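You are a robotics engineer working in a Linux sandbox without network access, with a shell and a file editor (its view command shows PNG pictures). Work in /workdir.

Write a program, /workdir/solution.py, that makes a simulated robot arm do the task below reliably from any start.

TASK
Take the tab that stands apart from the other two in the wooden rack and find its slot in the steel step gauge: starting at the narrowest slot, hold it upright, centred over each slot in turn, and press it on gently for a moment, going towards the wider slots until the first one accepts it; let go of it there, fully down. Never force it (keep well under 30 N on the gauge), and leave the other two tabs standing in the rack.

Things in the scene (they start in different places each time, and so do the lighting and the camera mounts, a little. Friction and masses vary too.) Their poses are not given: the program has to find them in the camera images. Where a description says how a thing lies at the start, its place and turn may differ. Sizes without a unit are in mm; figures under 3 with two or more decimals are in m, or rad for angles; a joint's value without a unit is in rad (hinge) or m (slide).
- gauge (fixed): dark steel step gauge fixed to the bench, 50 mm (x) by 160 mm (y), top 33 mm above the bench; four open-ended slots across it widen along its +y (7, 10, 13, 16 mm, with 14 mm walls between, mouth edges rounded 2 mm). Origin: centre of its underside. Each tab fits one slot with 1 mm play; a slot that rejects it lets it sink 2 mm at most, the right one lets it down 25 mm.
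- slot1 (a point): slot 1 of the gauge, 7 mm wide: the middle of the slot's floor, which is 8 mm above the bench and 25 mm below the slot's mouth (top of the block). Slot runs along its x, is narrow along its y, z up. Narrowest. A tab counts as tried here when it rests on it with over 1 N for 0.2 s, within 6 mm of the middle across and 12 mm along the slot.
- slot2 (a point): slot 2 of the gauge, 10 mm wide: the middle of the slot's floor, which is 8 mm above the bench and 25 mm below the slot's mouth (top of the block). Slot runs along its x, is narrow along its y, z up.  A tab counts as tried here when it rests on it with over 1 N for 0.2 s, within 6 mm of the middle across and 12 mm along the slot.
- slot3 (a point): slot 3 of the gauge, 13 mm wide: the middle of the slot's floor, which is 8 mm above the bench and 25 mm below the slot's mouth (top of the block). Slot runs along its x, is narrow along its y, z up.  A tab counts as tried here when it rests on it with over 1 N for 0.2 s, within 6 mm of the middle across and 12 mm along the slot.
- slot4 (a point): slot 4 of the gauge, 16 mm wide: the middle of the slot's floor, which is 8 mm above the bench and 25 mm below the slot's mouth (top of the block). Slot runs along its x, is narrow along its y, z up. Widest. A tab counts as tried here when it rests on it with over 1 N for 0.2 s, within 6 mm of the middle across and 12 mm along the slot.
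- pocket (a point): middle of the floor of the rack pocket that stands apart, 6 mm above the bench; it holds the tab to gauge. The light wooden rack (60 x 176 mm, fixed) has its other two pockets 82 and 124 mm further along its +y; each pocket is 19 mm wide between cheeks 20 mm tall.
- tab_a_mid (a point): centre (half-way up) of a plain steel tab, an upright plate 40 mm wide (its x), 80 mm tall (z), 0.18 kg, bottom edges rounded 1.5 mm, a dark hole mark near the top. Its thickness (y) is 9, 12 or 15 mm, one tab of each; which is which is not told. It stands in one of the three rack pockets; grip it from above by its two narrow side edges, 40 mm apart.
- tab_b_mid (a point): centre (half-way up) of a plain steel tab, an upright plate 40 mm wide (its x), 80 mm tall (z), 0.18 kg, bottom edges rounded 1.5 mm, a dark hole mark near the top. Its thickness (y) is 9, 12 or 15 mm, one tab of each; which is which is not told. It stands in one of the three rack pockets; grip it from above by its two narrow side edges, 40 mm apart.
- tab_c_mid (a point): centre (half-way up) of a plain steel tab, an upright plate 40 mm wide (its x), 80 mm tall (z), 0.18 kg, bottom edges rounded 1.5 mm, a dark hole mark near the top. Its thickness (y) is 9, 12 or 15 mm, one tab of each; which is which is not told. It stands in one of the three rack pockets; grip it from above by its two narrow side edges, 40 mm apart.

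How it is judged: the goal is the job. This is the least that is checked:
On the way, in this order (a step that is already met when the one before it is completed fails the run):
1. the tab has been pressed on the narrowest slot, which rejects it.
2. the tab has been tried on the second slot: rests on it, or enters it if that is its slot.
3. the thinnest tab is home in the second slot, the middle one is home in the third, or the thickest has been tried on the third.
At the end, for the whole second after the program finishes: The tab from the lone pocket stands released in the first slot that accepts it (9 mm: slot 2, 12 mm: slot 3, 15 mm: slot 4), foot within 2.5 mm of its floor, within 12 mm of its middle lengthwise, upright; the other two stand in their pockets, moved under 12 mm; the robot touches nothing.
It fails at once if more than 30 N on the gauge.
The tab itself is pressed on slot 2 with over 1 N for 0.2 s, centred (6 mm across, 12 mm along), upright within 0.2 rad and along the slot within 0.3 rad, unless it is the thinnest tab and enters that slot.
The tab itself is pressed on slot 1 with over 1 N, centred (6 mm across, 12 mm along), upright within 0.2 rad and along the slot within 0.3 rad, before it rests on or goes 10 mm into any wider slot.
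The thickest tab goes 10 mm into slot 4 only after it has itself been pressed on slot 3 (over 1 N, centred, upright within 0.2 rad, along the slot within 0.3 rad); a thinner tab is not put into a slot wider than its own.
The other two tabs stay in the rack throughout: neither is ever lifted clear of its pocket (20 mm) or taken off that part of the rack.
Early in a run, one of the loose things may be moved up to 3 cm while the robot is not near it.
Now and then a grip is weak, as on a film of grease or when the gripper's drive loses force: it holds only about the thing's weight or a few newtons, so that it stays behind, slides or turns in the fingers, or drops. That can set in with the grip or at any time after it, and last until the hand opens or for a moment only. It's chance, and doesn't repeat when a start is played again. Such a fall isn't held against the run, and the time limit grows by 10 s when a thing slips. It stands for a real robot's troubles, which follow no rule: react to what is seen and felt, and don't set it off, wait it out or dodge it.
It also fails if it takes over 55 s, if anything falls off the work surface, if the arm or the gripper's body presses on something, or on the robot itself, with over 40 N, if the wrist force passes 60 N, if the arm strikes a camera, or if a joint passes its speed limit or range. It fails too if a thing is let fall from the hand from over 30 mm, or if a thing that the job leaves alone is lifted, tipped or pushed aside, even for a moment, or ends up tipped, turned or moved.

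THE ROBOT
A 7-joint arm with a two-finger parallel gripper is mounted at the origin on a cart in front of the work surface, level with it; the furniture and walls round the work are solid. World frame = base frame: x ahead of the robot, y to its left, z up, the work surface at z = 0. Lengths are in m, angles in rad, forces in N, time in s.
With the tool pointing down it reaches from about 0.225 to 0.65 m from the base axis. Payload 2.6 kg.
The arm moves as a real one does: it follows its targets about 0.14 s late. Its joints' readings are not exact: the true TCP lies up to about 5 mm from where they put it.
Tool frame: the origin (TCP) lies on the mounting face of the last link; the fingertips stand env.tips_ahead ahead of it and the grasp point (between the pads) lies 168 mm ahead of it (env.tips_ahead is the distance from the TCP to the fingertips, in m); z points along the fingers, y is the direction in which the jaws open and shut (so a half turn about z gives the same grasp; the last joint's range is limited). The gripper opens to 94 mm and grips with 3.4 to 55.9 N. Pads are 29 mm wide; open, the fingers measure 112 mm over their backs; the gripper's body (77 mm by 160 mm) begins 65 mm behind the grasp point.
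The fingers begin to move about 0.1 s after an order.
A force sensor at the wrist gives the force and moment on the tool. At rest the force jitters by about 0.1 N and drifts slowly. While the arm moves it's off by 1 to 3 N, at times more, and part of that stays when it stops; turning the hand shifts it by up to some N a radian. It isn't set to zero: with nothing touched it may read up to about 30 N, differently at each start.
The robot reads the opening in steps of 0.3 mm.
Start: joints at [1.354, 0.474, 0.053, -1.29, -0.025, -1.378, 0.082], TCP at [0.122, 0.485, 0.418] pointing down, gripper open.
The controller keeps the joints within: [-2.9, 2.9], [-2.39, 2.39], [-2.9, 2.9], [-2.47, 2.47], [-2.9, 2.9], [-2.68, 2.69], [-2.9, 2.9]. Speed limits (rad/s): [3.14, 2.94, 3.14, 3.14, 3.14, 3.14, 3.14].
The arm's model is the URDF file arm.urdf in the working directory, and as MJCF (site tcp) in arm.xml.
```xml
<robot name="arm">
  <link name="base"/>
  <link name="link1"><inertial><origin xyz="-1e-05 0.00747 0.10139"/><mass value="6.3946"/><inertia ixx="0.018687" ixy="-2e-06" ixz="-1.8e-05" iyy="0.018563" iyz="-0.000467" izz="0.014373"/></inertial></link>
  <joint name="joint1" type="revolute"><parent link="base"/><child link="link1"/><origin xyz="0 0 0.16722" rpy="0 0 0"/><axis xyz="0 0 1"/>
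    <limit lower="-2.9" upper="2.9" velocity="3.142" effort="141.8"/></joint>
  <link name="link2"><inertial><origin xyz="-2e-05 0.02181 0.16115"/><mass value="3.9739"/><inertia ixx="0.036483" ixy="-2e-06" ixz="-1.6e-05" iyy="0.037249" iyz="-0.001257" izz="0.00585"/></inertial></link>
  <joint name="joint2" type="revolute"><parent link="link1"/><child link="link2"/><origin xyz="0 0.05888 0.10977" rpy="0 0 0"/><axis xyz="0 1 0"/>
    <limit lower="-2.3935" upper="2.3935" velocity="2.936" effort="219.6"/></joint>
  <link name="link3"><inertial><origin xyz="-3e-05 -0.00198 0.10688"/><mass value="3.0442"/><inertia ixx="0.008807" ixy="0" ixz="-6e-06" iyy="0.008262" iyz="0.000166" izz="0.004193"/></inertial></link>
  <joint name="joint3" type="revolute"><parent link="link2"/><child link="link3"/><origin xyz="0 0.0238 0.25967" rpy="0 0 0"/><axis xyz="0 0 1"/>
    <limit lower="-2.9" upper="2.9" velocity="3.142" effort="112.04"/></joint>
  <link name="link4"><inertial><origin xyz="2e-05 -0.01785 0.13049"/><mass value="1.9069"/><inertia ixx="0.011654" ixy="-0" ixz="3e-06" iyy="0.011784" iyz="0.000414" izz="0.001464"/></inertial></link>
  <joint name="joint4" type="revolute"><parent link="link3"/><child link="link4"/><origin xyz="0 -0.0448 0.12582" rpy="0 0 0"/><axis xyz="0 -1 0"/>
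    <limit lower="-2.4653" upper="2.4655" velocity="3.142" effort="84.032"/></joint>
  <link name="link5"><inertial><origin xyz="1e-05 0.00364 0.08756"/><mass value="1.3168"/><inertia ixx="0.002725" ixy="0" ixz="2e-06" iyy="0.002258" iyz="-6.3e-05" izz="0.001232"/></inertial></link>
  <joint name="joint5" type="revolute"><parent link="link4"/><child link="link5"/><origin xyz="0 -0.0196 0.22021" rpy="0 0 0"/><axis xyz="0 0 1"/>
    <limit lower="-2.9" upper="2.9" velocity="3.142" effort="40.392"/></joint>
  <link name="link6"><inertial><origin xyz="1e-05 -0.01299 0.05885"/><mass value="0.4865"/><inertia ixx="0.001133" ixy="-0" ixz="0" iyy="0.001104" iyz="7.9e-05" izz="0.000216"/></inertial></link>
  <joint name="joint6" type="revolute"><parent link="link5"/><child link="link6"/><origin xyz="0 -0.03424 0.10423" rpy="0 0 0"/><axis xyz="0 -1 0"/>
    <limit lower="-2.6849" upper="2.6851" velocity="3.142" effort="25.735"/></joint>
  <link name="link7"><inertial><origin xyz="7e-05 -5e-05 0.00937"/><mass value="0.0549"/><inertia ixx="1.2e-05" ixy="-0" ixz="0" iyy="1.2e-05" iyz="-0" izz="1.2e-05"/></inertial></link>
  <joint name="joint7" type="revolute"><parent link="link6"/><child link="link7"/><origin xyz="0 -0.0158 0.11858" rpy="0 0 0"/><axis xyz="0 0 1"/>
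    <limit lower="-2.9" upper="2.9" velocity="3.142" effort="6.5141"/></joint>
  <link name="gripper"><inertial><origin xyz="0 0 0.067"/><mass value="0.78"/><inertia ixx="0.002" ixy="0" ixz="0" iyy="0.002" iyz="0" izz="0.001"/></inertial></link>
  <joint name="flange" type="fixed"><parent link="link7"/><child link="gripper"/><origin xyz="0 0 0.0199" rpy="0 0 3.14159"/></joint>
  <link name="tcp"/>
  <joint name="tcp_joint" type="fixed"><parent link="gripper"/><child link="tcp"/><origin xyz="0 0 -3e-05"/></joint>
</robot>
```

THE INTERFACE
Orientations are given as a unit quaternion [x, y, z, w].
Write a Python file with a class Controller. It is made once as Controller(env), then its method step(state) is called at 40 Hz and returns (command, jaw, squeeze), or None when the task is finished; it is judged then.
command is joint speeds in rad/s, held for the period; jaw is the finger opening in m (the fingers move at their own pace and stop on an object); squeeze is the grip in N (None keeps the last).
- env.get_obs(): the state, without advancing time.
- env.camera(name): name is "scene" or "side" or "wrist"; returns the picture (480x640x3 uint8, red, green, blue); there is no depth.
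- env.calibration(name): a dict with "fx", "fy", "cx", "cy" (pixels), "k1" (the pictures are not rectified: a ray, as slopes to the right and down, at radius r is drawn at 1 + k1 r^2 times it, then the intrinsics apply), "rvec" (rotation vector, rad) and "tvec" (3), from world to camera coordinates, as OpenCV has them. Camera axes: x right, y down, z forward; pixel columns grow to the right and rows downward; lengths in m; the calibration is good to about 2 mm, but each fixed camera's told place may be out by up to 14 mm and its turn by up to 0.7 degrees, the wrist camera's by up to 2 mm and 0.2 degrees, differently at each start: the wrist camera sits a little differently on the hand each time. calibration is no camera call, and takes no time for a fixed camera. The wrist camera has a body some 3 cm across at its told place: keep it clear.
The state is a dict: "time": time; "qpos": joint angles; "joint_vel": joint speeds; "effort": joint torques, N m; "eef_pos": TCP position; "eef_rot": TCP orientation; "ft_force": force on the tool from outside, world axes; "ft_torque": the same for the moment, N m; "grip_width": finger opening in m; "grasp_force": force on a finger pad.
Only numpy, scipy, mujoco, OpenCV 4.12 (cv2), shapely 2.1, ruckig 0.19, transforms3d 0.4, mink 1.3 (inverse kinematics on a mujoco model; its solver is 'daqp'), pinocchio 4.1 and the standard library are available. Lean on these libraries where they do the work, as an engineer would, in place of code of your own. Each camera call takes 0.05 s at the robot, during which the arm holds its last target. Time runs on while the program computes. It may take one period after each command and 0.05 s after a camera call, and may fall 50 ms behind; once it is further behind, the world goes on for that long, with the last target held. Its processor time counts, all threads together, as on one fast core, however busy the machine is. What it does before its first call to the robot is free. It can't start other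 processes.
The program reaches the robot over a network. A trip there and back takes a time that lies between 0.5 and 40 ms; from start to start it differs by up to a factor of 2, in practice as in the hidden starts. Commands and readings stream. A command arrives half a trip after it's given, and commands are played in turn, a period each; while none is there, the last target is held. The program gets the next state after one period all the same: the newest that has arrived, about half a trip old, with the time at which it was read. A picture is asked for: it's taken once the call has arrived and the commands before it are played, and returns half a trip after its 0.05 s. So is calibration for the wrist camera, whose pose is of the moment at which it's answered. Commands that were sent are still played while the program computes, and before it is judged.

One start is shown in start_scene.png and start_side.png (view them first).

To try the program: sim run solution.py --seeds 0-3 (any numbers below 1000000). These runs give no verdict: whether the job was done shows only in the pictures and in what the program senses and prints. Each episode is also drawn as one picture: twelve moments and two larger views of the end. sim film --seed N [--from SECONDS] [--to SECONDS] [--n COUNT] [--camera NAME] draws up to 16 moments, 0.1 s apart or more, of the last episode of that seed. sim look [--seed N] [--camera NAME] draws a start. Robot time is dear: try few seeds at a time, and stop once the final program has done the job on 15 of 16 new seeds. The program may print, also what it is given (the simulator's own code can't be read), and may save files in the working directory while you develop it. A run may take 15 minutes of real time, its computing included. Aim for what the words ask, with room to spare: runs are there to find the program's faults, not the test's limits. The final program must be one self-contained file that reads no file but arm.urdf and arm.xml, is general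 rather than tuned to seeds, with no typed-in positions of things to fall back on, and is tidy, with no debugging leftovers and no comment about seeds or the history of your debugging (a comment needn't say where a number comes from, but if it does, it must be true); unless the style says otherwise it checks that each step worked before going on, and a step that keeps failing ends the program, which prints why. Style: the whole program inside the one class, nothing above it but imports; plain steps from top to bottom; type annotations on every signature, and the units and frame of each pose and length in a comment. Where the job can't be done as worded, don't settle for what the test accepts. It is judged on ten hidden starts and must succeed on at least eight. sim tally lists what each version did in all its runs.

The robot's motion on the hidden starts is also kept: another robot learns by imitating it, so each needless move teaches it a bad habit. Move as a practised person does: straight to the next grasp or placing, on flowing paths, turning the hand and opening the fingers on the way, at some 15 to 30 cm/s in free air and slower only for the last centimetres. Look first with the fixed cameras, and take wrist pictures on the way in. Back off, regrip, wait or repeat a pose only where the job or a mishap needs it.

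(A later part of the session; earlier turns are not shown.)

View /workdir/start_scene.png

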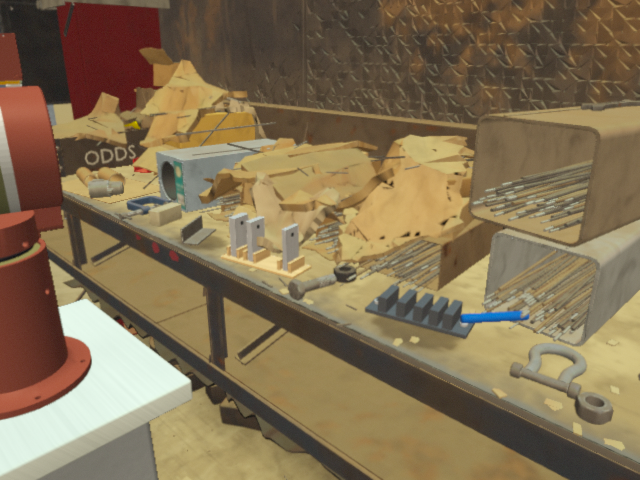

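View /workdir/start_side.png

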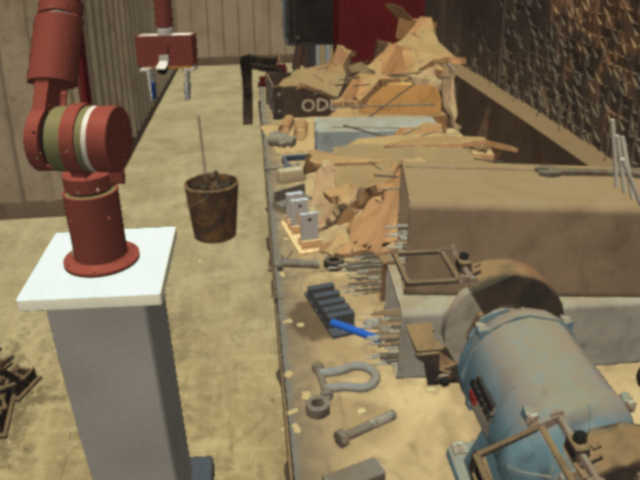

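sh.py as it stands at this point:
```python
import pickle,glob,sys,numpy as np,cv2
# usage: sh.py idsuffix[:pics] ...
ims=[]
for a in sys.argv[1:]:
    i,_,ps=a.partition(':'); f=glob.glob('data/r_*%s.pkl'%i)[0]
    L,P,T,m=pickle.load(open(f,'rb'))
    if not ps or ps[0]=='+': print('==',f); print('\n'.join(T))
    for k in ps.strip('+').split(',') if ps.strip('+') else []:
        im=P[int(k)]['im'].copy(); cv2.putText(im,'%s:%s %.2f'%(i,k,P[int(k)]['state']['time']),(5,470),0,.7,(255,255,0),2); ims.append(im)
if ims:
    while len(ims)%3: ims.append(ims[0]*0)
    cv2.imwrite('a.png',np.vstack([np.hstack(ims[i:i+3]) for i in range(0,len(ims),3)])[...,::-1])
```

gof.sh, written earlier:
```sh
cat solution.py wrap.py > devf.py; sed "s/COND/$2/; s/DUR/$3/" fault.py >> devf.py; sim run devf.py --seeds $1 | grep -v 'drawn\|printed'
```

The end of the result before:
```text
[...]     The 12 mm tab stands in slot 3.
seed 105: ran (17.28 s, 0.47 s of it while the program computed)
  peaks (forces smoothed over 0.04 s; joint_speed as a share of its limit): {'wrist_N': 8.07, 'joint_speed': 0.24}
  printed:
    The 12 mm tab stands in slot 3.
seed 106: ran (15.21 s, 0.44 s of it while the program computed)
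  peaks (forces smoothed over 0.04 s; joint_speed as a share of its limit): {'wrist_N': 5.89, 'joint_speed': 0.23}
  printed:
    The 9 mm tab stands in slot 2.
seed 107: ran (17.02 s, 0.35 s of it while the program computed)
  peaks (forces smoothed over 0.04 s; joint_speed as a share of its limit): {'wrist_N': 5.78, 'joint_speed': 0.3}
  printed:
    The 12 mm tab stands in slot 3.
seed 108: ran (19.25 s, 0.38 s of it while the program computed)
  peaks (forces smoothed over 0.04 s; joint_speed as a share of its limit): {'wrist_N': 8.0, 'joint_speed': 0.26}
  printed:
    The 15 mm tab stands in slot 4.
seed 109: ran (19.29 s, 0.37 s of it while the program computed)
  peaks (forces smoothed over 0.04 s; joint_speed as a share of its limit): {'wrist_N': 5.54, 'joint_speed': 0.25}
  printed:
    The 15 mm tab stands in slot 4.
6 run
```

```bash
cd /workdir && sim film --seed 104 --from 4.4 --to 8.9 --n 16 --camera wrist; mv data/r_* old/; sh gof.sh 104 "s.gripping and s.tag=='until'" 0.45; cat t6.py; python sh.py $(basename data/r_* .pkl | cut -c9-) | sed -n '14,70p' | grep -v 'm0\.[0-6]'
```

```text
picture: /workdir/pics/part_7_104.png
seed 104: ran (21.27 s, 0.54 s of it while the program computed)
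  peaks (forces smoothed over 0.04 s; joint_speed as a share of its limit): {'wrist_N': 11.59, 'joint_speed': 0.24}
    FAULT at 4.3
    At 5.3 s the tab has slipped; gripping it anew.
    The 12 mm tab stands in slot 3.
    data/r_1799218863222.pkl minGF 0.0 4.78 !track 0.0057 [-0.1, -0.6, -69.9, -0.3, -0.0, 0.0] 0.1000|5.31 !track 0.0152 [-1.0, -0.6, -85.1, -0.2, -0.0, -0.0] 40.0000|6.81 <press True 30.1000|11.32 range 0.0046|12.55 <press True -0.2000|12.61 range -0.0003|14.81 <press True 1.1000|14.86 range 0.0001|17.31 <press False 4.6000|18.97 <press True 24.8000
1 run
import pickle,glob,sys,numpy as np
L=pickle.load(open(glob.glob('data/r_*%s.pkl'%sys.argv[1])[0],'rb'))[0]; F0=None
for l in L:
    s=l[0]
    if float(sys.argv[2])<s['time']<float(sys.argv[3]):
        if F0 is None: F0=s['ft_force']
        print('%.2f'%s['time'],l[3],(s['ft_force']-F0).round(1),'%.4f %.1f'%(s['grip_width'],s['grasp_force']),(l[1][:3]*1e3).round(1),(l[2][:3]*1e3).round(1),np.degrees(l[2][3:]).round(1))
4.30 PIC 4
4.36    fit t12 [428.6, 23.2, 4.8, -10.2, 0.1, -0.0] m0.98 s0.976
4.36 <close_on None
4.36 >lift 0.0350
4.36 >until <function Controller.lift.<locals>.<lambda> at 0x7f671bd923e0> the hand does not rise
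4.73 <until None
4.73 PIC 5
4.78    fit t12 [426.5, 22.7, 70.7, -10.0, 0.4, -0.2] m0.75 s1.000
4.78    fit t12 [426.5, 22.7, 70.6, -10.0, 0.4, -0.2] m0.73 s1.000
4.78    fit t12 [426.5, 22.7, 70.6, -10.0, 0.4, -0.2] m0.74 s1.000
4.78    fit t12 [426.5, 22.7, 70.7, -10.0, 0.4, -0.2] m0.75 s1.000
4.78    fit t12 [426.5, 22.7, 70.7, -10.0, 0.4, -0.2] m0.71 s1.000
4.78    fit t12 [426.5, 22.7, 70.6, -9.9, 0.3, -0.2] m0.72 s1.000
4.78    fit t12 [426.9, 22.8, 68.4, -9.9, 0.4, 5.1] m0.71 s1.000
4.78 !track 0.0057 [-0.1, -0.6, -69.9, -0.3, -0.0, 0.0] 0.1000
5.26 PIC 6
5.31    fit t12 [429.3, 23.4, 73.1, -10.0, -0.1, -0.0] m0.98 s1.000
5.31    fit t12 [429.3, 23.4, 73.1, -10.0, -0.1, -0.0] m1.00 s1.000
5.31 !track 0.0152 [-1.0, -0.6, -85.1, -0.2, -0.0, -0.0] 40.0000
5.31 >regrip [428.8, 23.3, 4.8, -9.9, 0.1, -0.0]
5.31 >set_down [428.8, 23.3, 4.8, -9.9, 0.1, -0.0]
5.71 >press [428.8, 23.3, 4.8, -9.9, 0.1, -0.0]
6.81 <press True 30.1000
6.81 <set_down None
6.81 PIC 7
6.87    fit t12 [429.9, 24.0, 68.9, -9.8, -0.1, 0.1] m0.99 s1.000
```

View /workdir/pics/part_7_104.png

```bash
cd /workdir && python t6.py 8863222 4.3 9 | awk 'NR%2==1'
```

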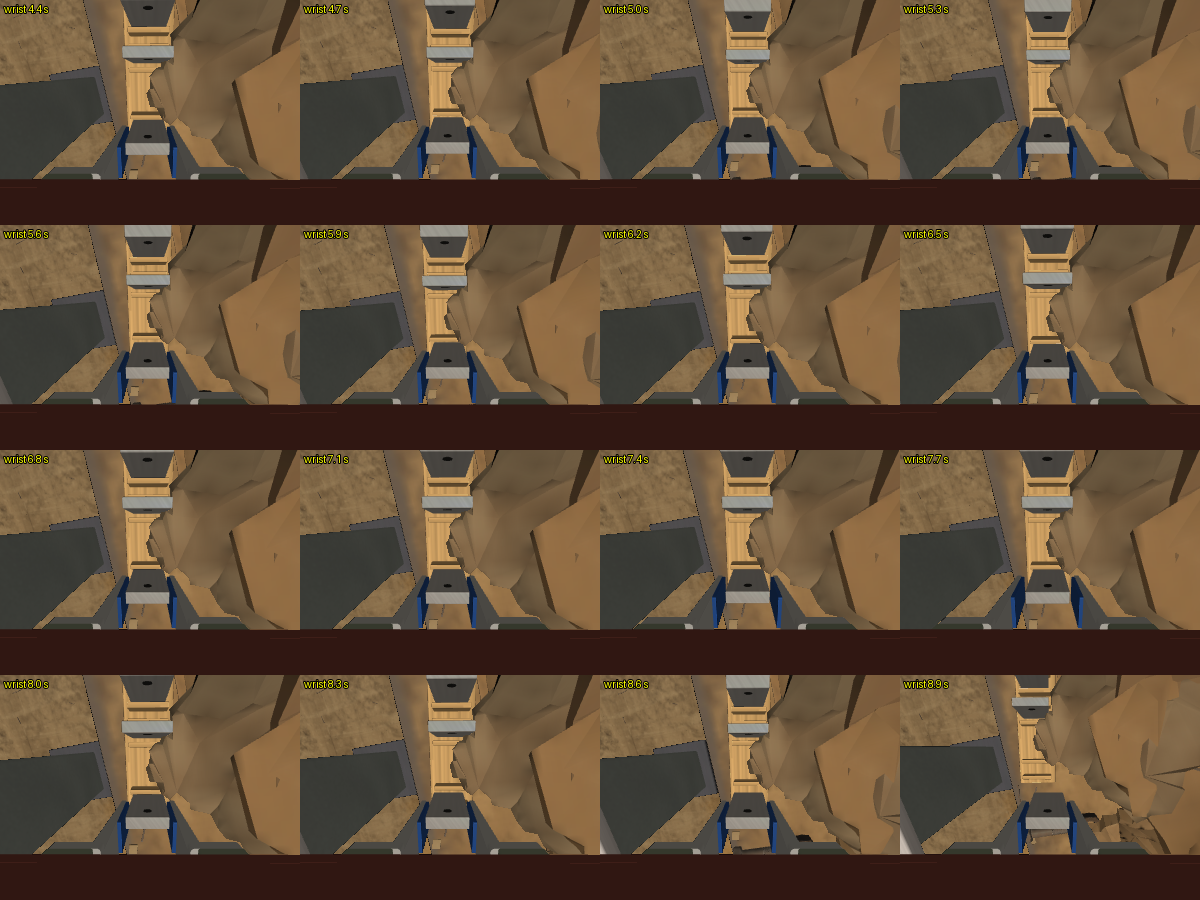

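```text
4.38 until [0. 0. 0.] 0.0398 39.9 [429.9  24.   69.1] [429.8  23.8  69.1] [-9.9  0.  -0. ]
4.43 until [-0.2 -0.   0.2] 0.0398 39.9 [429.9  24.   70.2] [429.9  23.9  69.1] [-9.8  0.  -0. ]
4.48 until [ 0.9  0.3 -2.6] 0.0409 0.3 [429.9  24.   72.5] [430.   24.   69.1] [-9.8  0.  -0. ]
4.53 until [ 0.5  0.6 -2. ] 0.0419 0.0 [429.9  24.   75.4] [430.   24.   69.1] [-9.8  0.  -0. ]
4.58 until [ 1.1  0.6 -2.3] 0.0422 0.0 [429.9  24.   78.4] [430.   24.1  69.2] [-9.8  0.  -0. ]
4.63 until [ 0.7  0.9 -2.9] 0.0424 0.4 [429.9  24.   81.4] [429.1  23.9  70.1] [-9.8  0.1 -0.1]
4.68 until [-0.1  2.2 -3.5] 0.0424 0.1 [429.9  24.   84.4] [427.4  23.5  72.1] [-9.7  0.3 -0.1]
4.73 lift [-0.5  1.8 -2.9] 0.0424 0.1 [429.9  24.   87.4] [426.9  23.3  75.2] [-9.7  0.4 -0.2]
4.91 lift [-0.1  0.6 -1.8] 0.0424 0.0 [429.9  24.   90.1] [430.7  23.4  86.1] [-9.7 -0.2 -0.1]
4.96 lift [ 0.2  0.8 -2.3] 0.0424 0.0 [429.9  24.   91.6] [430.7  23.4  87.1] [-9.6 -0.2 -0.1]
5.01 lift [-0.2  0.1 -2.6] 0.0406 0.0 [429.9  24.   91.9] [430.   23.2  88. ] [-9.6 -0.1 -0.2]
5.06 lift [ 1.  -0.1 -4. ] 0.0393 40.0 [429.9  24.   91.9] [429.7  23.3  89.2] [-9.7  0.  -0.1]
5.11 lift [ 0.1  0.4 -3.6] 0.0393 40.0 [429.9  24.   91.9] [429.8  23.6  90.5] [-9.7  0.  -0.1]
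5.16 lift [ 0.1  0.6 -3.6] 0.0393 40.0 [429.9  24.   91.9] [430.2  23.7  91.5] [-9.7 -0.1 -0.1]
5.21 lift [ 0.6  0.7 -3.9] 0.0393 40.0 [429.9  24.   91.9] [430.4  23.8  92. ] [-9.7 -0.1 -0. ]
5.26 set_down [ 0.6  0.6 -3.9] 0.0393 40.0 [429.9  24.   92. ] [430.4  23.9  92.2] [-9.7 -0.1 -0. ]
5.36 set_down [ 0.6  0.3 -3.7] 0.0393 40.0 [429.9  23.9  92.2] [430.2  24.   92.2] [-9.7 -0.1 -0. ]
5.41 set_down [ 0.6  0.4 -3.8] 0.0393 40.0 [429.9  23.7  92.2] [430.1  24.   92.2] [-9.7 -0.  -0. ]
5.46 set_down [ 0.6  0.6 -3.7] 0.0393 40.0 [429.9  23.7  92.2] [430.   24.   92.2] [-9.7 -0.  -0. ]
5.51 set_down [ 0.5  0.6 -3.7] 0.0393 40.0 [429.9  23.7  92.2] [430.   24.1  92.3] [-9.7 -0.  -0. ]
5.56 set_down [ 0.6  0.6 -3.9] 0.0393 40.0 [429.9  23.7  92.2] [430.2  24.1  92.4] [-9.6 -0.  -0. ]
5.61 set_down [ 0.6  0.5 -3.9] 0.0393 40.0 [429.9  23.7  92.2] [430.4  24.2  92.5] [-9.6 -0.   0. ]
5.66 set_down [ 0.5  0.2 -3.7] 0.0393 40.0 [429.9  23.7  92.2] [430.4  24.2  92.5] [-9.6 -0.   0. ]
5.71 press [ 0.5  0.5 -3.7] 0.0393 40.0 [429.9  23.7  92.1] [430.3  24.2  92.5] [-9.6 -0.   0. ]
5.76 press [ 0.5  0.4 -3.7] 0.0393 40.0 [429.9  23.7  91.8] [430.3  24.2  92.5] [-9.6 -0.   0. ]
5.81 press [ 0.5  0.5 -3.8] 0.0393 40.0 [429.9  23.7  91.5] [430.3  24.2  92.5] [-9.6 -0.   0. ]
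5.86 press [ 0.5  0.6 -3.7] 0.0393 40.0 [429.9  23.7  91.2] [430.3  24.2  92.5] [-9.6 -0.   0. ]
5.91 press [ 0.5  0.4 -3.7] 0.0393 40.0 [429.9  23.7  90.9] [430.3  24.2  92.5] [-9.6 -0.   0. ]
5.96 press [ 0.5  0.5 -3.6] 0.0393 40.0 [429.9  23.7  90.6] [430.3  24.2  92.5] [-9.6 -0.   0. ]
6.01 press [ 0.5  0.4 -3.8] 0.0393 40.0 [429.9  23.7  90.3] [430.3  24.2  92.5] [-9.6 -0.   0. ]
6.06 press [ 0.5  0.5 -3.7] 0.0393 40.0 [429.9  23.7  90. ] [430.3  24.2  92.5] [-9.6 -0.   0. ]
6.11 press [ 0.3 -0.1 -4.1] 0.0393 40.0 [429.9  23.7  89.7] [430.5  24.2  92.5] [-9.6 -0.1  0. ]
6.16 press [ 0.3  0.5 -4. ] 0.0393 40.0 [429.9  23.7  89.4] [431.1  24.3  92.5] [-9.6 -0.2  0.1]
6.21 press [ 0.2  0.6 -4.2] 0.0393 40.0 [429.9  23.7  89.1] [431.6  24.4  92.5] [-9.6 -0.2  0.1]
6.26 press [ 0.3  0.7 -3.7] 0.0393 40.0 [429.9  23.7  88.8] [431.9  24.5  92.5] [-9.6 -0.3  0.1]
6.31 press [ 0.4  0.5 -3.9] 0.0393 40.0 [429.9  23.7  88.5] [432.1  24.5  92.2] [-9.6 -0.3  0.1]
6.36 press [ 0.7  0.6 -3.7] 0.0393 40.0 [429.9  23.7  88.2] [432.3  24.5  91.7] [-9.6 -0.3  0.1]
6.41 press [ 0.8  0.7 -3.5] 0.0393 40.0 [429.9  23.7  87.9] [432.3  24.6  91.1] [-9.6 -0.3  0.1]
6.46 press [ 0.4  0.5 -3.5] 0.0393 40.0 [429.9  23.7  87.6] [432.4  24.6  90.5] [-9.6 -0.3  0.1]
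6.51 press [ 0.   0.7 -3.4] 0.0393 40.0 [429.9  23.7  87.3] [432.1  24.6  89.8] [-9.6 -0.2  0.1]
6.56 press [ 0.2  0.6 -3.1] 0.0393 40.0 [429.9  23.7  87. ] [431.6  24.5  89.1] [-9.6 -0.2  0.1]
6.61 press [ 0.3  0.5 -2.9] 0.0393 40.0 [429.9  23.7  86.7] [431.1  24.5  88.5] [-9.6 -0.1  0.1]
6.66 press [-0.4  1.   2.2] 0.0393 40.0 [429.9  23.7  86.9] [430.8  24.5  88.1] [-9.6 -0.1  0.1]
6.71 press [-0.7  1.1  9.4] 0.0396 40.0 [429.9  23.7  87.1] [430.8  24.4  88. ] [-9.6 -0.1  0.1]
6.76 press [-0.7  1.2  9.5] 0.0396 40.0 [429.9  23.7  87.3] [430.8  24.4  88. ] [-9.6 -0.1  0.1]
6.81 until [-0.7  1.1  9.4] 0.0396 40.0 [429.9  23.7  87.5] [430.8  24.4  88. ] [-9.6 -0.1  0.1]
6.92 until [-0.8  1.1  9.4] 0.0396 40.0 [429.9  23.7  87.5] [430.8  24.5  88. ] [-9.6 -0.1  0.1]
6.97 until [-0.8  1.1  9.5] 0.0396 40.0 [429.9  23.7  87.5] [430.8  24.5  88. ] [-9.6 -0.1  0.1]
7.02 until [ 0.9  0.4 -1.4] 0.0448 0.0 [429.9  23.7  87.5] [430.8  24.5  87.9] [-9.6 -0.1  0.1]
7.07 close_on [ 0.4  0.3 -1.8] 0.0482 0.0 [429.9  23.7  87.5] [430.8  24.5  87.9] [-9.6 -0.1  0.1]
7.17 close_on [ 0.3  0.6 -2.2] 0.0498 0.0 [429.9  23.8  87. ] [430.8  24.5  87.9] [-9.6 -0.1  0.1]
7.22 close_on [ 0.3  0.4 -2.2] 0.0500 0.0 [429.8  24.   85.2] [430.8  24.5  87.9] [-9.6 -0.1  0.1]
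7.27 close_on [ 0.1  0.5 -2. ] 0.0558 0.0 [429.8  24.1  81.8] [430.6  24.4  87.8] [-9.6 -0.   0.1]
7.32 close_on [-0.2  0.9 -2. ] 0.0624 0.0 [429.8  24.2  77.6] [430.6  24.5  87.3] [-9.6 -0.1  0.1]
7.37 close_on [ 0.2  0.6 -2.8] 0.0647 0.0 [429.8  24.3  73.4] [430.9  24.6  85.7] [-9.7 -0.2  0.1]
7.42 close_on [ 0.4  0.6 -2.2] 0.0655 0.0 [429.7  24.4  70.1] [431.   24.7  82.9] [-9.7 -0.2  0.2]
7.47 close_hand [ 0.8  1.  -1.6] 0.0658 0.0 [429.7  24.6  68.4] [430.8  24.9  79. ] [-9.8 -0.2  0.2]
7.52 close_hand [ 1.   0.8 -1.5] 0.0660 0.0 [429.7  24.7  68. ] [430.1  24.9  74.7] [-9.9 -0.   0.2]
7.57 close_hand [ 0.5  0.6 -2.7] 0.0660 0.0 [429.7  24.7  67.9] [429.3  24.7  71. ] [-9.8  0.1  0.1]
7.62 close_hand [ 0.7  0.4 -2.6] 0.0600 0.0 [429.7  24.7  67.9] [428.8  24.4  68.5] [-9.8  0.2  0. ]
7.67 close_hand [ 0.6  0.2 -2.6] 0.0490 0.0 [429.7  24.7  67.9] [428.7  24.3  67.4] [-9.8  0.2  0. ]
7.72 until [-0.8  0.1  1.4] 0.0398 40.0 [429.7  24.7  68. ] [429.1  24.3  67.3] [-9.8  0.2  0. ]
7.82 until [-0.2  0.9 -0.6] 0.0398 40.0 [429.7  24.7  68.4] [429.2  24.2  67.3] [-9.8  0.1  0. ]
7.87 until [-0.1  0.6 -0.7] 0.0398 40.0 [429.7  24.7  70.1] [429.3  24.2  67.3] [-9.8  0.1 -0. ]
7.92 until [ 0.1  0.7 -1.1] 0.0398 40.0 [429.7  24.7  72.9] [429.3  24.1  67.3] [-9.8  0.1 -0. ]
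7.97 until [ 0.4  0.2 -4. ] 0.0398 40.0 [429.7  24.7  75.9] [429.3  24.1  67.4] [-9.8  0.1 -0. ]
8.02 until [ 0.9  0.5 -4. ] 0.0398 40.0 [429.7  24.7  78.9] [429.3  24.1  68.1] [-9.8  0.1 -0. ]
8.07 until [ 0.3  0.1 -3.4] 0.0398 40.0 [429.7  24.7  81.9] [427.9  23.8  69.9] [-9.8  0.3 -0.1]
8.12 until [-0.9  0.7 -4.1] 0.0398 40.0 [429.7  24.7  84.9] [426.5  23.5  72.5] [-9.8  0.4 -0.2]
8.22 until [ 0.7  0.3 -2.5] 0.0398 40.0 [429.7  24.7  88.4] [428.   23.4  79.7] [-9.8  0.1 -0.1]
8.27 until [-0.3  0.9 -3.2] 0.0398 40.0 [429.7  24.7  93.2] [429.4  23.5  82.8] [-9.8 -0.1 -0.1]
8.32 carry_to [-0.   0.7 -4.3] 0.0398 40.0 [429.8  24.6  99.4] [429.8  23.4  85.5] [-9.7 -0.1 -0.1]
8.37 carry_to [-0.2  0.9 -4.8] 0.0398 40.0 [430.5  23.8 106.3] [429.5  23.2  88.7] [-9.7 -0.  -0.2]
8.42 carry_to [ 0.1  0.2 -5.3] 0.0398 40.0 [432.1  21.9 113. ] [429.1  23.   92.9] [-9.7  0.1 -0.2]
8.47 carry_to [ 0.2 -0.7 -4.5] 0.0398 40.0 [434.1  18.2 118.7] [429.2  23.1  98.5] [-9.6  0.1 -0.2]
8.52 carry_to [-0.6  0.9 -4.2] 0.0398 40.0 [436.2  12.8 122.5] [430.1  23.2 105. ] [-9.5  0.1 -0.2]
8.57 carry_to [ 0.8  1.7 -2.3] 0.0398 40.0 [438.2   5.6 124.4] [432.   22.3 111.8] [-9.4 -0.  -0.2]
8.62 carry_to [ 0.6  1.  -2.5] 0.0398 40.0 [440.2  -3.3 124.9] [434.4  19.5 117.7] [-9.3 -0.2 -0.1]
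8.67 carry_to [ 0.1  1.2 -2.3] 0.0398 40.0 [442.3 -13.7 124.9] [437.   14.7 122.2] [-9.3 -0.3 -0.1]
8.78 carry_to [ 0.3  0.4 -2.7] 0.0398 40.0 [444.3 -24.9 125. ] [441.9  -1.8 127.3] [-9.6 -0.5 -0. ]
8.82 carry_to [ 0.7  1.8 -3.4] 0.0398 40.0 [446.3 -36.4 125. ] [443.4  -8.5 128.2] [-9.7 -0.6 -0. ]
8.88 carry_to [ 0.3  1.  -5. ] 0.0398 40.0 [448.3 -47.9 125. ] [444.3 -15.4 128.3] [-9.7 -0.5 -0. ]
8.93 carry_to [ 1.   0.9 -4.5] 0.0398 40.0 [450.3 -59.4 125. ] [445.3 -24.  128.1] [-9.7 -0.4 -0.1]
8.97 carry_to [-0.5  2.  -3.1] 0.0398 40.0 [452.3 -70.9 125. ] [446.9 -33.9 127.9] [-9.7 -0.3 -0.1]
```

```bash
cd /workdir && sim run solution.py --seeds 110-114 | grep -v drawn
```

```text
seed 110: ran (18.67 s, 0.47 s of it while the program computed)
  peaks (forces smoothed over 0.04 s; joint_speed as a share of its limit): {'wrist_N': 20.45, 'joint_speed': 0.28}
  printed:
    At 5.0 s the tab has slipped; gripping it anew.
    The 9 mm tab stands in slot 2.
seed 111: ran (14.79 s, 0.43 s of it while the program computed)
  peaks (forces smoothed over 0.04 s; joint_speed as a share of its limit): {'wrist_N': 5.72, 'joint_speed': 0.29}
  printed:
    The 9 mm tab stands in slot 2.
seed 112: ran (20.01 s, 0.37 s of it while the program computed)
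  peaks (forces smoothed over 0.04 s; joint_speed as a share of its limit): {'wrist_N': 6.3, 'joint_speed': 0.27}
  printed:
    The 15 mm tab stands in slot 4.
seed 113: ran (14.5 s, 0.36 s of it while the program computed)
  peaks (forces smoothed over 0.04 s; joint_speed as a share of its limit): {'wrist_N': 6.61, 'joint_speed': 0.25}
  printed:
    The 9 mm tab stands in slot 2.
seed 114: ran (25.03 s, 0.44 s of it while the program computed)
  peaks (forces smoothed over 0.04 s; joint_speed as a share of its limit): {'wrist_N': 10.56, 'joint_speed': 0.25}
  printed:
    At 5.5 s the tab has slipped; gripping it anew.
    At 9.2 s the tab has slipped; gripping it anew.
    The 12 mm tab stands in slot 3.
5 run
```

```bash
cd /workdir && sim film --seed 114 --from 4.65 --to 5.55 --n 4 --camera wrist; sim film --seed 114 --from 8.3 --to 9.2 --n 4 --camera wrist; sim film --seed 110 --from 4.1 --to 5.0 --n 4 --camera wrist; sim film --seed 113 --from 4.2 --to 5.1 --n 4 --camera wrist; python - <<'EOF'
import cv2,glob,numpy as np,os
o=[]
for f in sorted(glob.glob('pics/part_*'),key=os.path.getmtime)[-4:]:
    a=cv2.imread(f); print(f)
    o.append(np.hstack([cv2.resize(a[r*450+215:r*450+345,c*600+225:c*600+370],None,fx=3,fy=3,interpolation=cv2.INTER_CUBIC) for r in (0,1) for c in (0,1)]))
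cv2.imwrite('a.png',np.vstack(o))
EOF
```

View /workdir/a.png

```text
picture: /workdir/pics/part_8_114.png
picture: /workdir/pics/part_9_114.png
picture: /workdir/pics/part_10_110.png
picture: /workdir/pics/part_11_113.png
pics/part_8_114.png
pics/part_9_114.png
pics/part_10_110.png
pics/part_11_113.png
```

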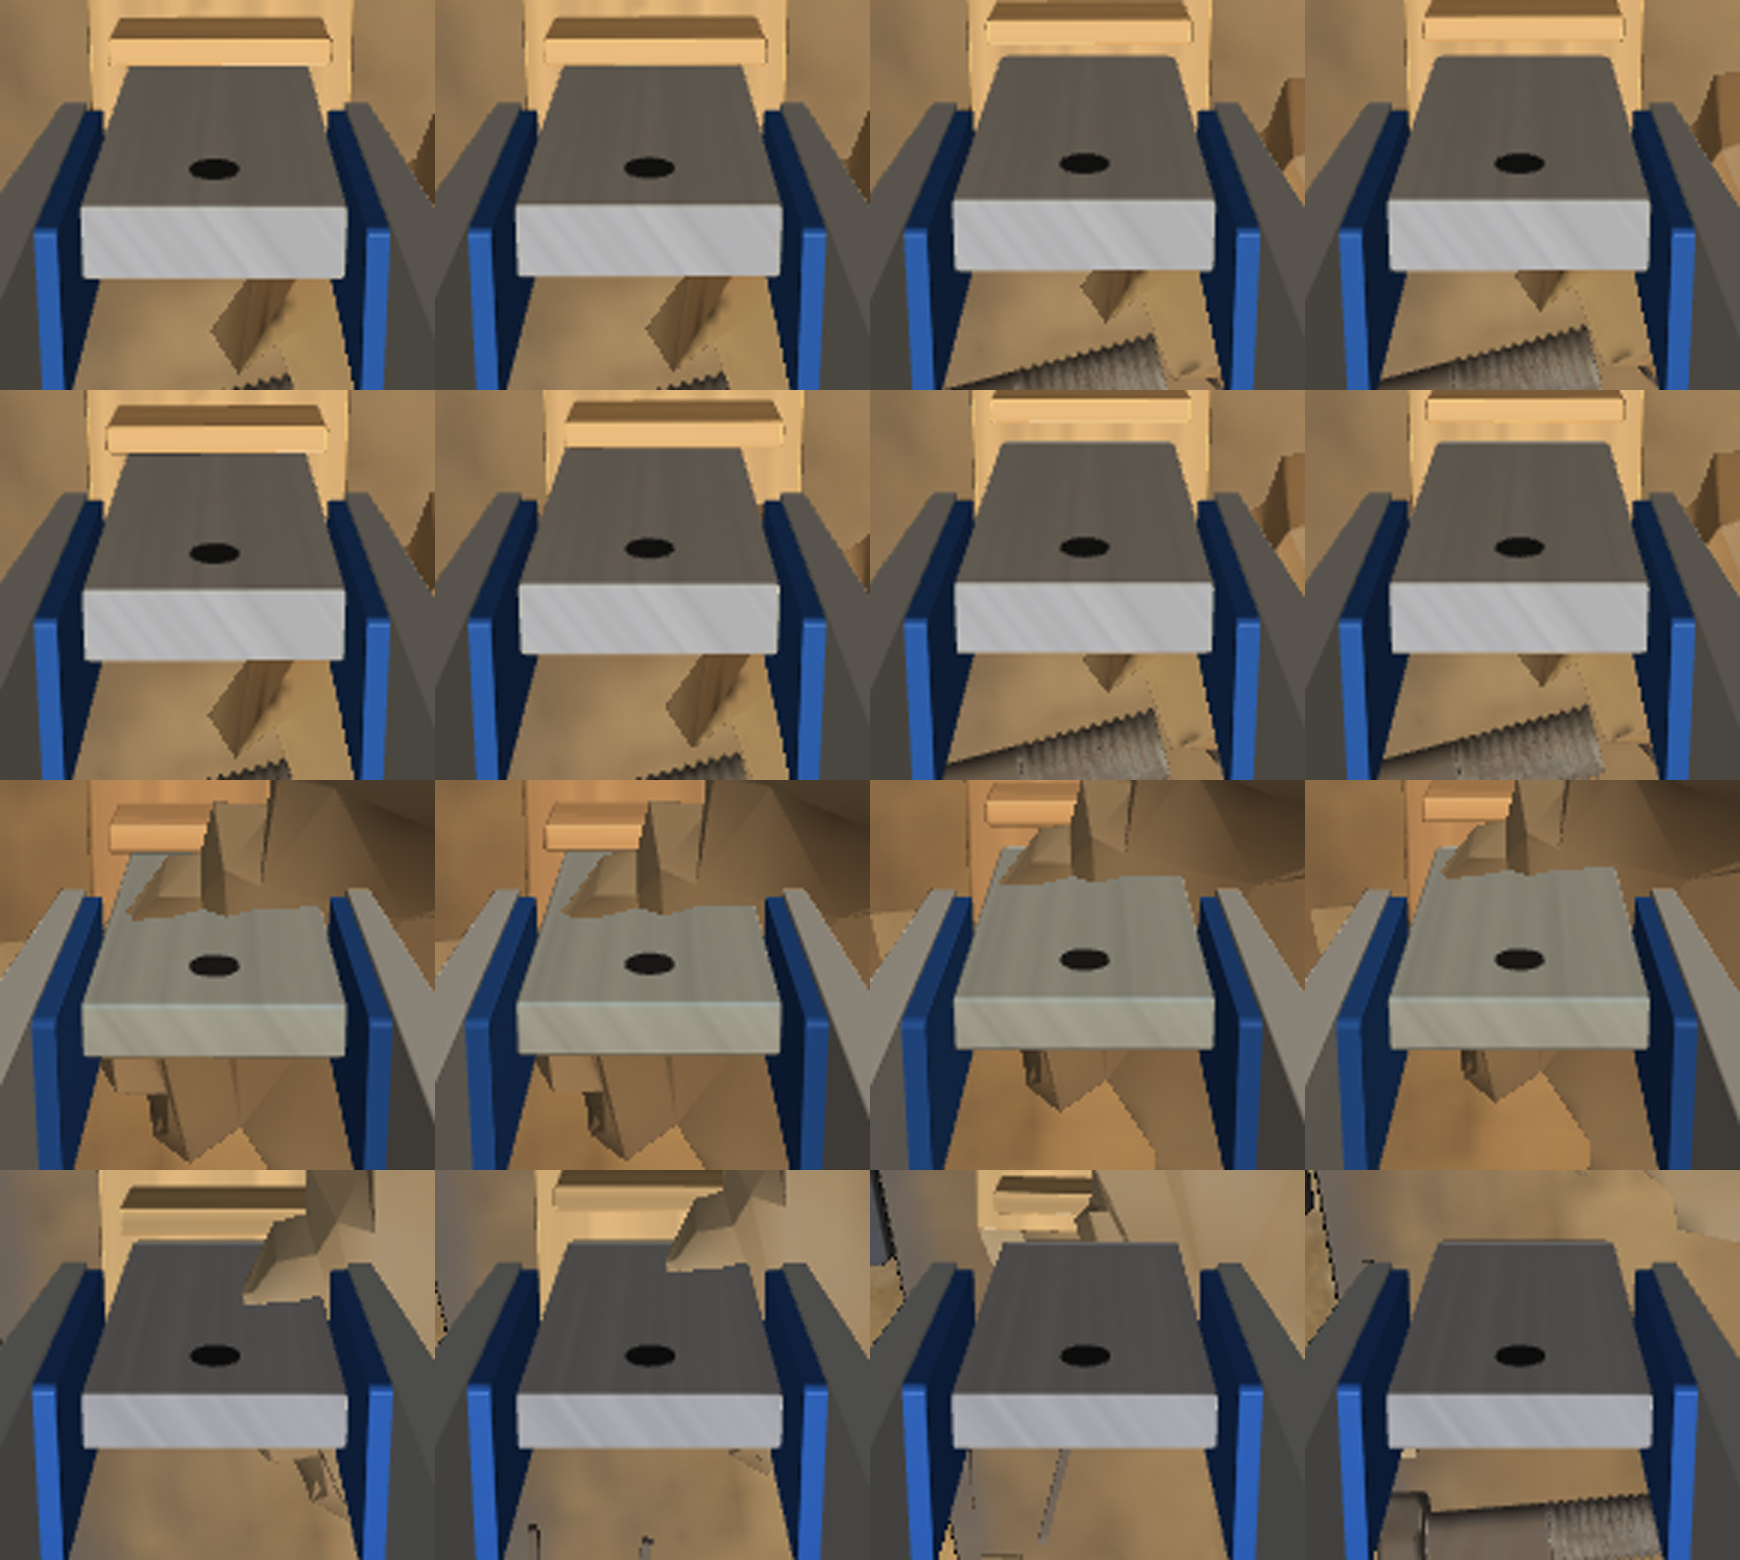

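```bash
cd /workdir && sim run solution.py --seeds 110,114 | grep -v drawn
```

```text
seed 110: ran (15.26 s, 0.55 s of it while the program computed)
  peaks (forces smoothed over 0.04 s; joint_speed as a share of its limit): {'wrist_N': 5.59, 'joint_speed': 0.28}
  printed:
    The 9 mm tab stands in slot 2.
seed 114: ran (17.42 s, 0.35 s of it while the program computed)
  peaks (forces smoothed over 0.04 s; joint_speed as a share of its limit): {'wrist_N': 6.18, 'joint_speed': 0.25}
  printed:
    The 12 mm tab stands in slot 3.
2 run
```

```bash
cd /workdir && sim run solution.py --seeds 115-119 | grep -v drawn; sim tally | tail -6
```

```text
seed 115: ran (16.77 s, 0.37 s of it while the program computed)
  peaks (forces smoothed over 0.04 s; joint_speed as a share of its limit): {'wrist_N': 9.33, 'joint_speed': 0.25}
  printed:
    The 12 mm tab stands in slot 3.
seed 116: ran (14.99 s, 0.47 s of it while the program computed)
  peaks (forces smoothed over 0.04 s; joint_speed as a share of its limit): {'wrist_N': 5.32, 'joint_speed': 0.27}
  printed:
    The 9 mm tab stands in slot 2.
seed 117: ran (23.41 s, 0.47 s of it while the program computed)
  peaks (forces smoothed over 0.04 s; joint_speed as a share of its limit): {'wrist_N': 10.39, 'joint_speed': 0.28}
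  printed:
    At 5.5 s the tab has slipped; gripping it anew.
    The 15 mm tab stands in slot 4.
seed 118: ran (15.93 s, 0.25 s of it while the program computed)
  peaks (forces smoothed over 0.04 s; joint_speed as a share of its limit): {'wrist_N': 4.98, 'joint_speed': 0.3}
  printed:
    The 9 mm tab stands in slot 2.
seed 119: ran (17.39 s, 0.25 s of it while the program computed)
  peaks (forces smoothed over 0.04 s; joint_speed as a share of its limit): {'wrist_N': 5.95, 'joint_speed': 0.25}
  printed:
    The 12 mm tab stands in slot 3.
5 run
version 17, devf.py: 1 runs, on seeds 8; peak wrist force 7 N, highest fall 3 mm, largest shift of a thing to be left alone 0 mm
version 18, solution.py: 4 runs, on seeds 100-103; peak wrist force 16 N, highest fall 0 mm, largest shift of a thing to be left alone 0 mm
version 19, dev.py: 2 runs, on seeds 100,102; peak wrist force 7 N, highest fall 0 mm, largest shift of a thing to be left alone 0 mm
version 20, dev.py: 1 runs, on seeds 102; peak wrist force 5 N, highest fall 0 mm, largest shift of a thing to be left alone 0 mm
version 21, solution.py as it stands: 18 runs, on seeds 104-119; peak wrist force 20 N, highest fall 0 mm, largest shift of a thing to be left alone 0 mm
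version 22, devf.py: 1 runs, on seeds 104; peak wrist force 12 N, highest fall 0 mm, largest shift of a thing to be left alone 0 mm
```

```bash
cd /workdir && python - <<'EOF'
import cv2,glob,numpy as np,os
o=[]
for s in range(104,120):
    f=sorted(glob.glob('pics/film_*_%d.png'%s),key=os.path.getmtime)[0]; a=cv2.imread(f)
    w=a[750:1020,215:385]; sc=cv2.resize(a[450+75:450+183,900+85:900+235],(375,270),interpolation=cv2.INTER_CUBIC)
    t=np.hstack([w,sc]); cv2.putText(t,str(s),(175,25),0,.8,(0,255,255),2); o.append(t)
cv2.imwrite('a.png',np.clip(np.vstack([np.hstack(o[i:i+4]) for i in range(0,16,4)])*1.3,0,255).astype('uint8'))
EOF
grep -n -i 'seed\|debug\|open(' solution.py; head -12 solution.py
```

View /workdir/a.png

```text
import itertools
from collections import deque
from types import SimpleNamespace
from typing import Any, Callable, Generator, Iterable, Optional, Sequence

import cv2
import mink
import mujoco
import numpy as np
import ruckig
from scipy.spatial.transform import Rotation
```

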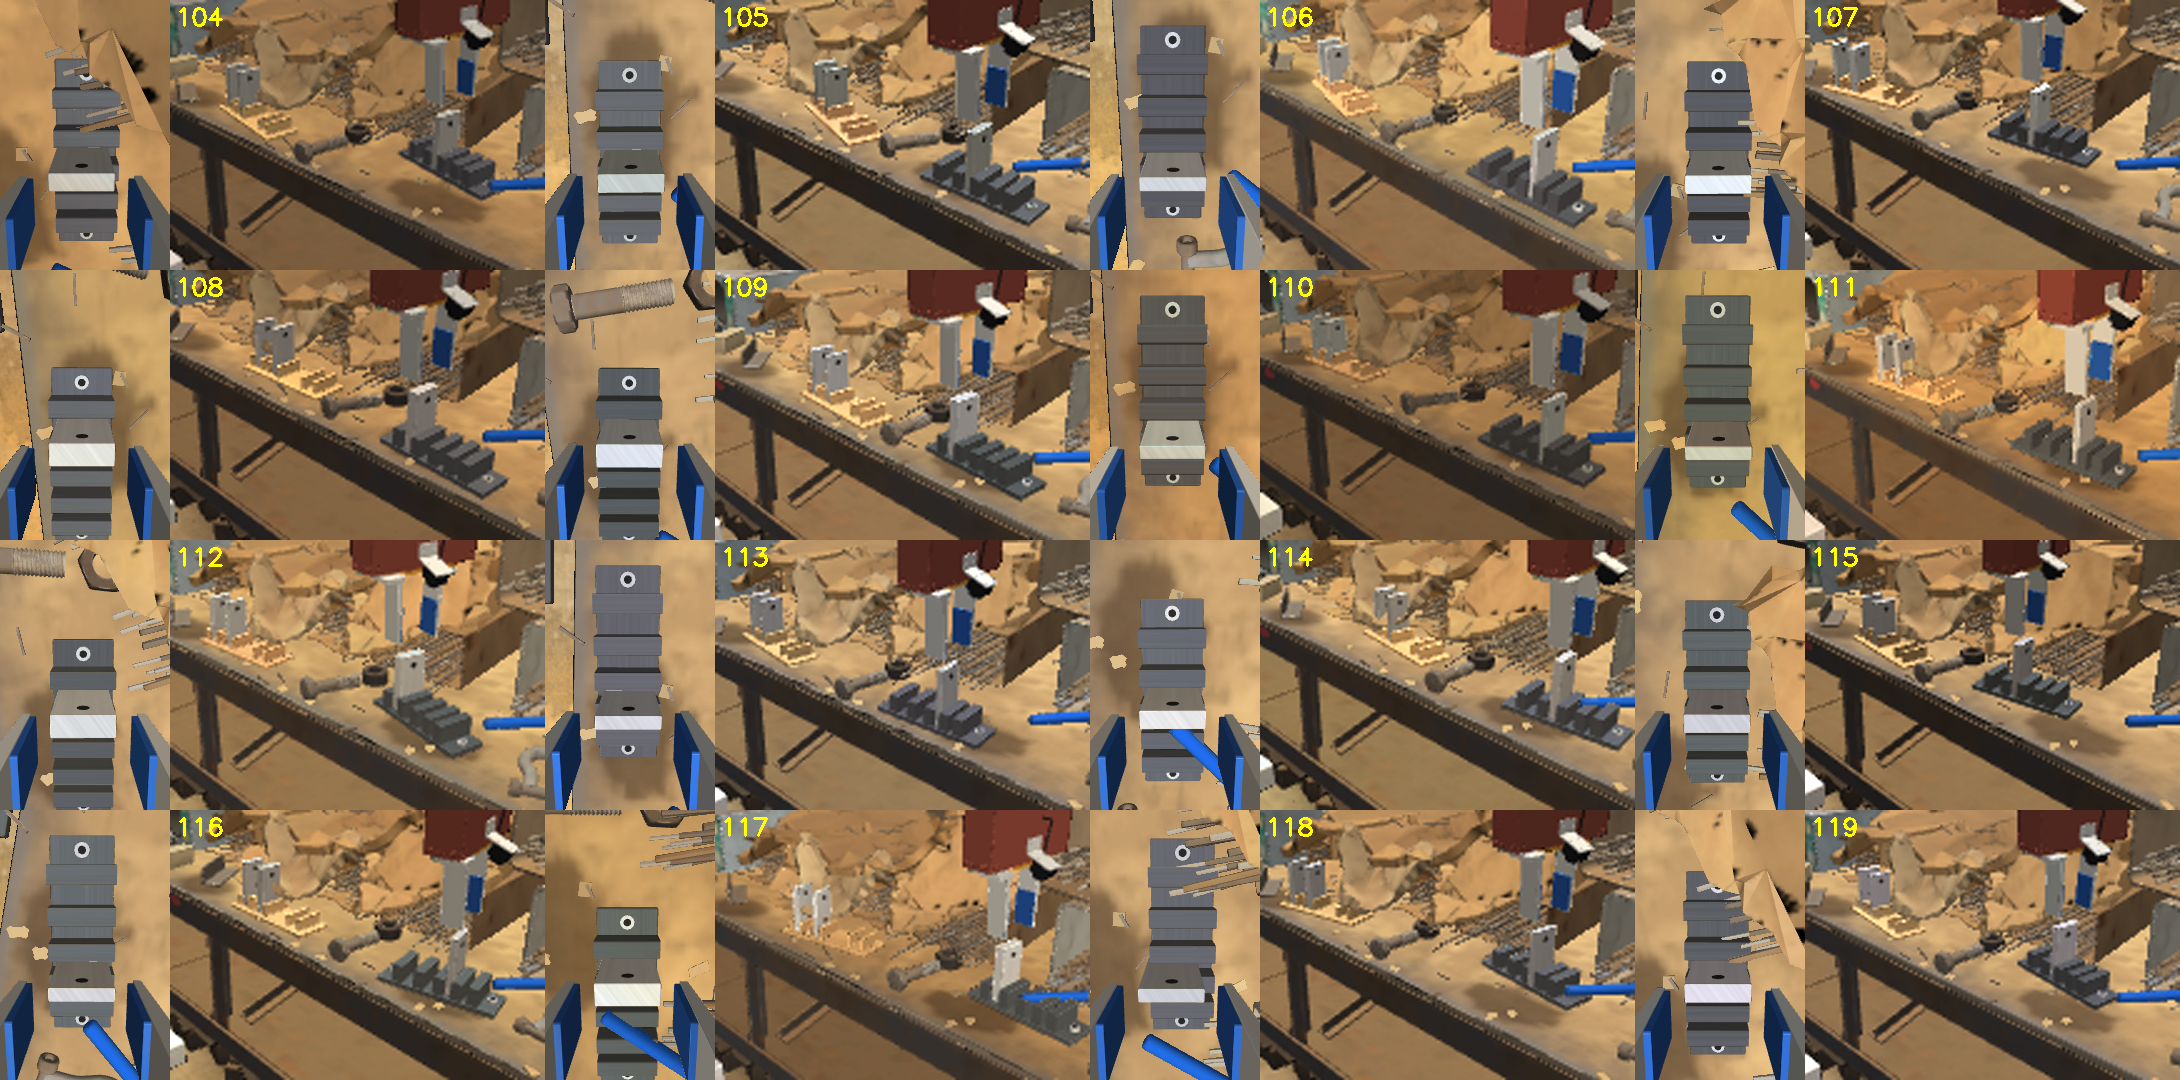

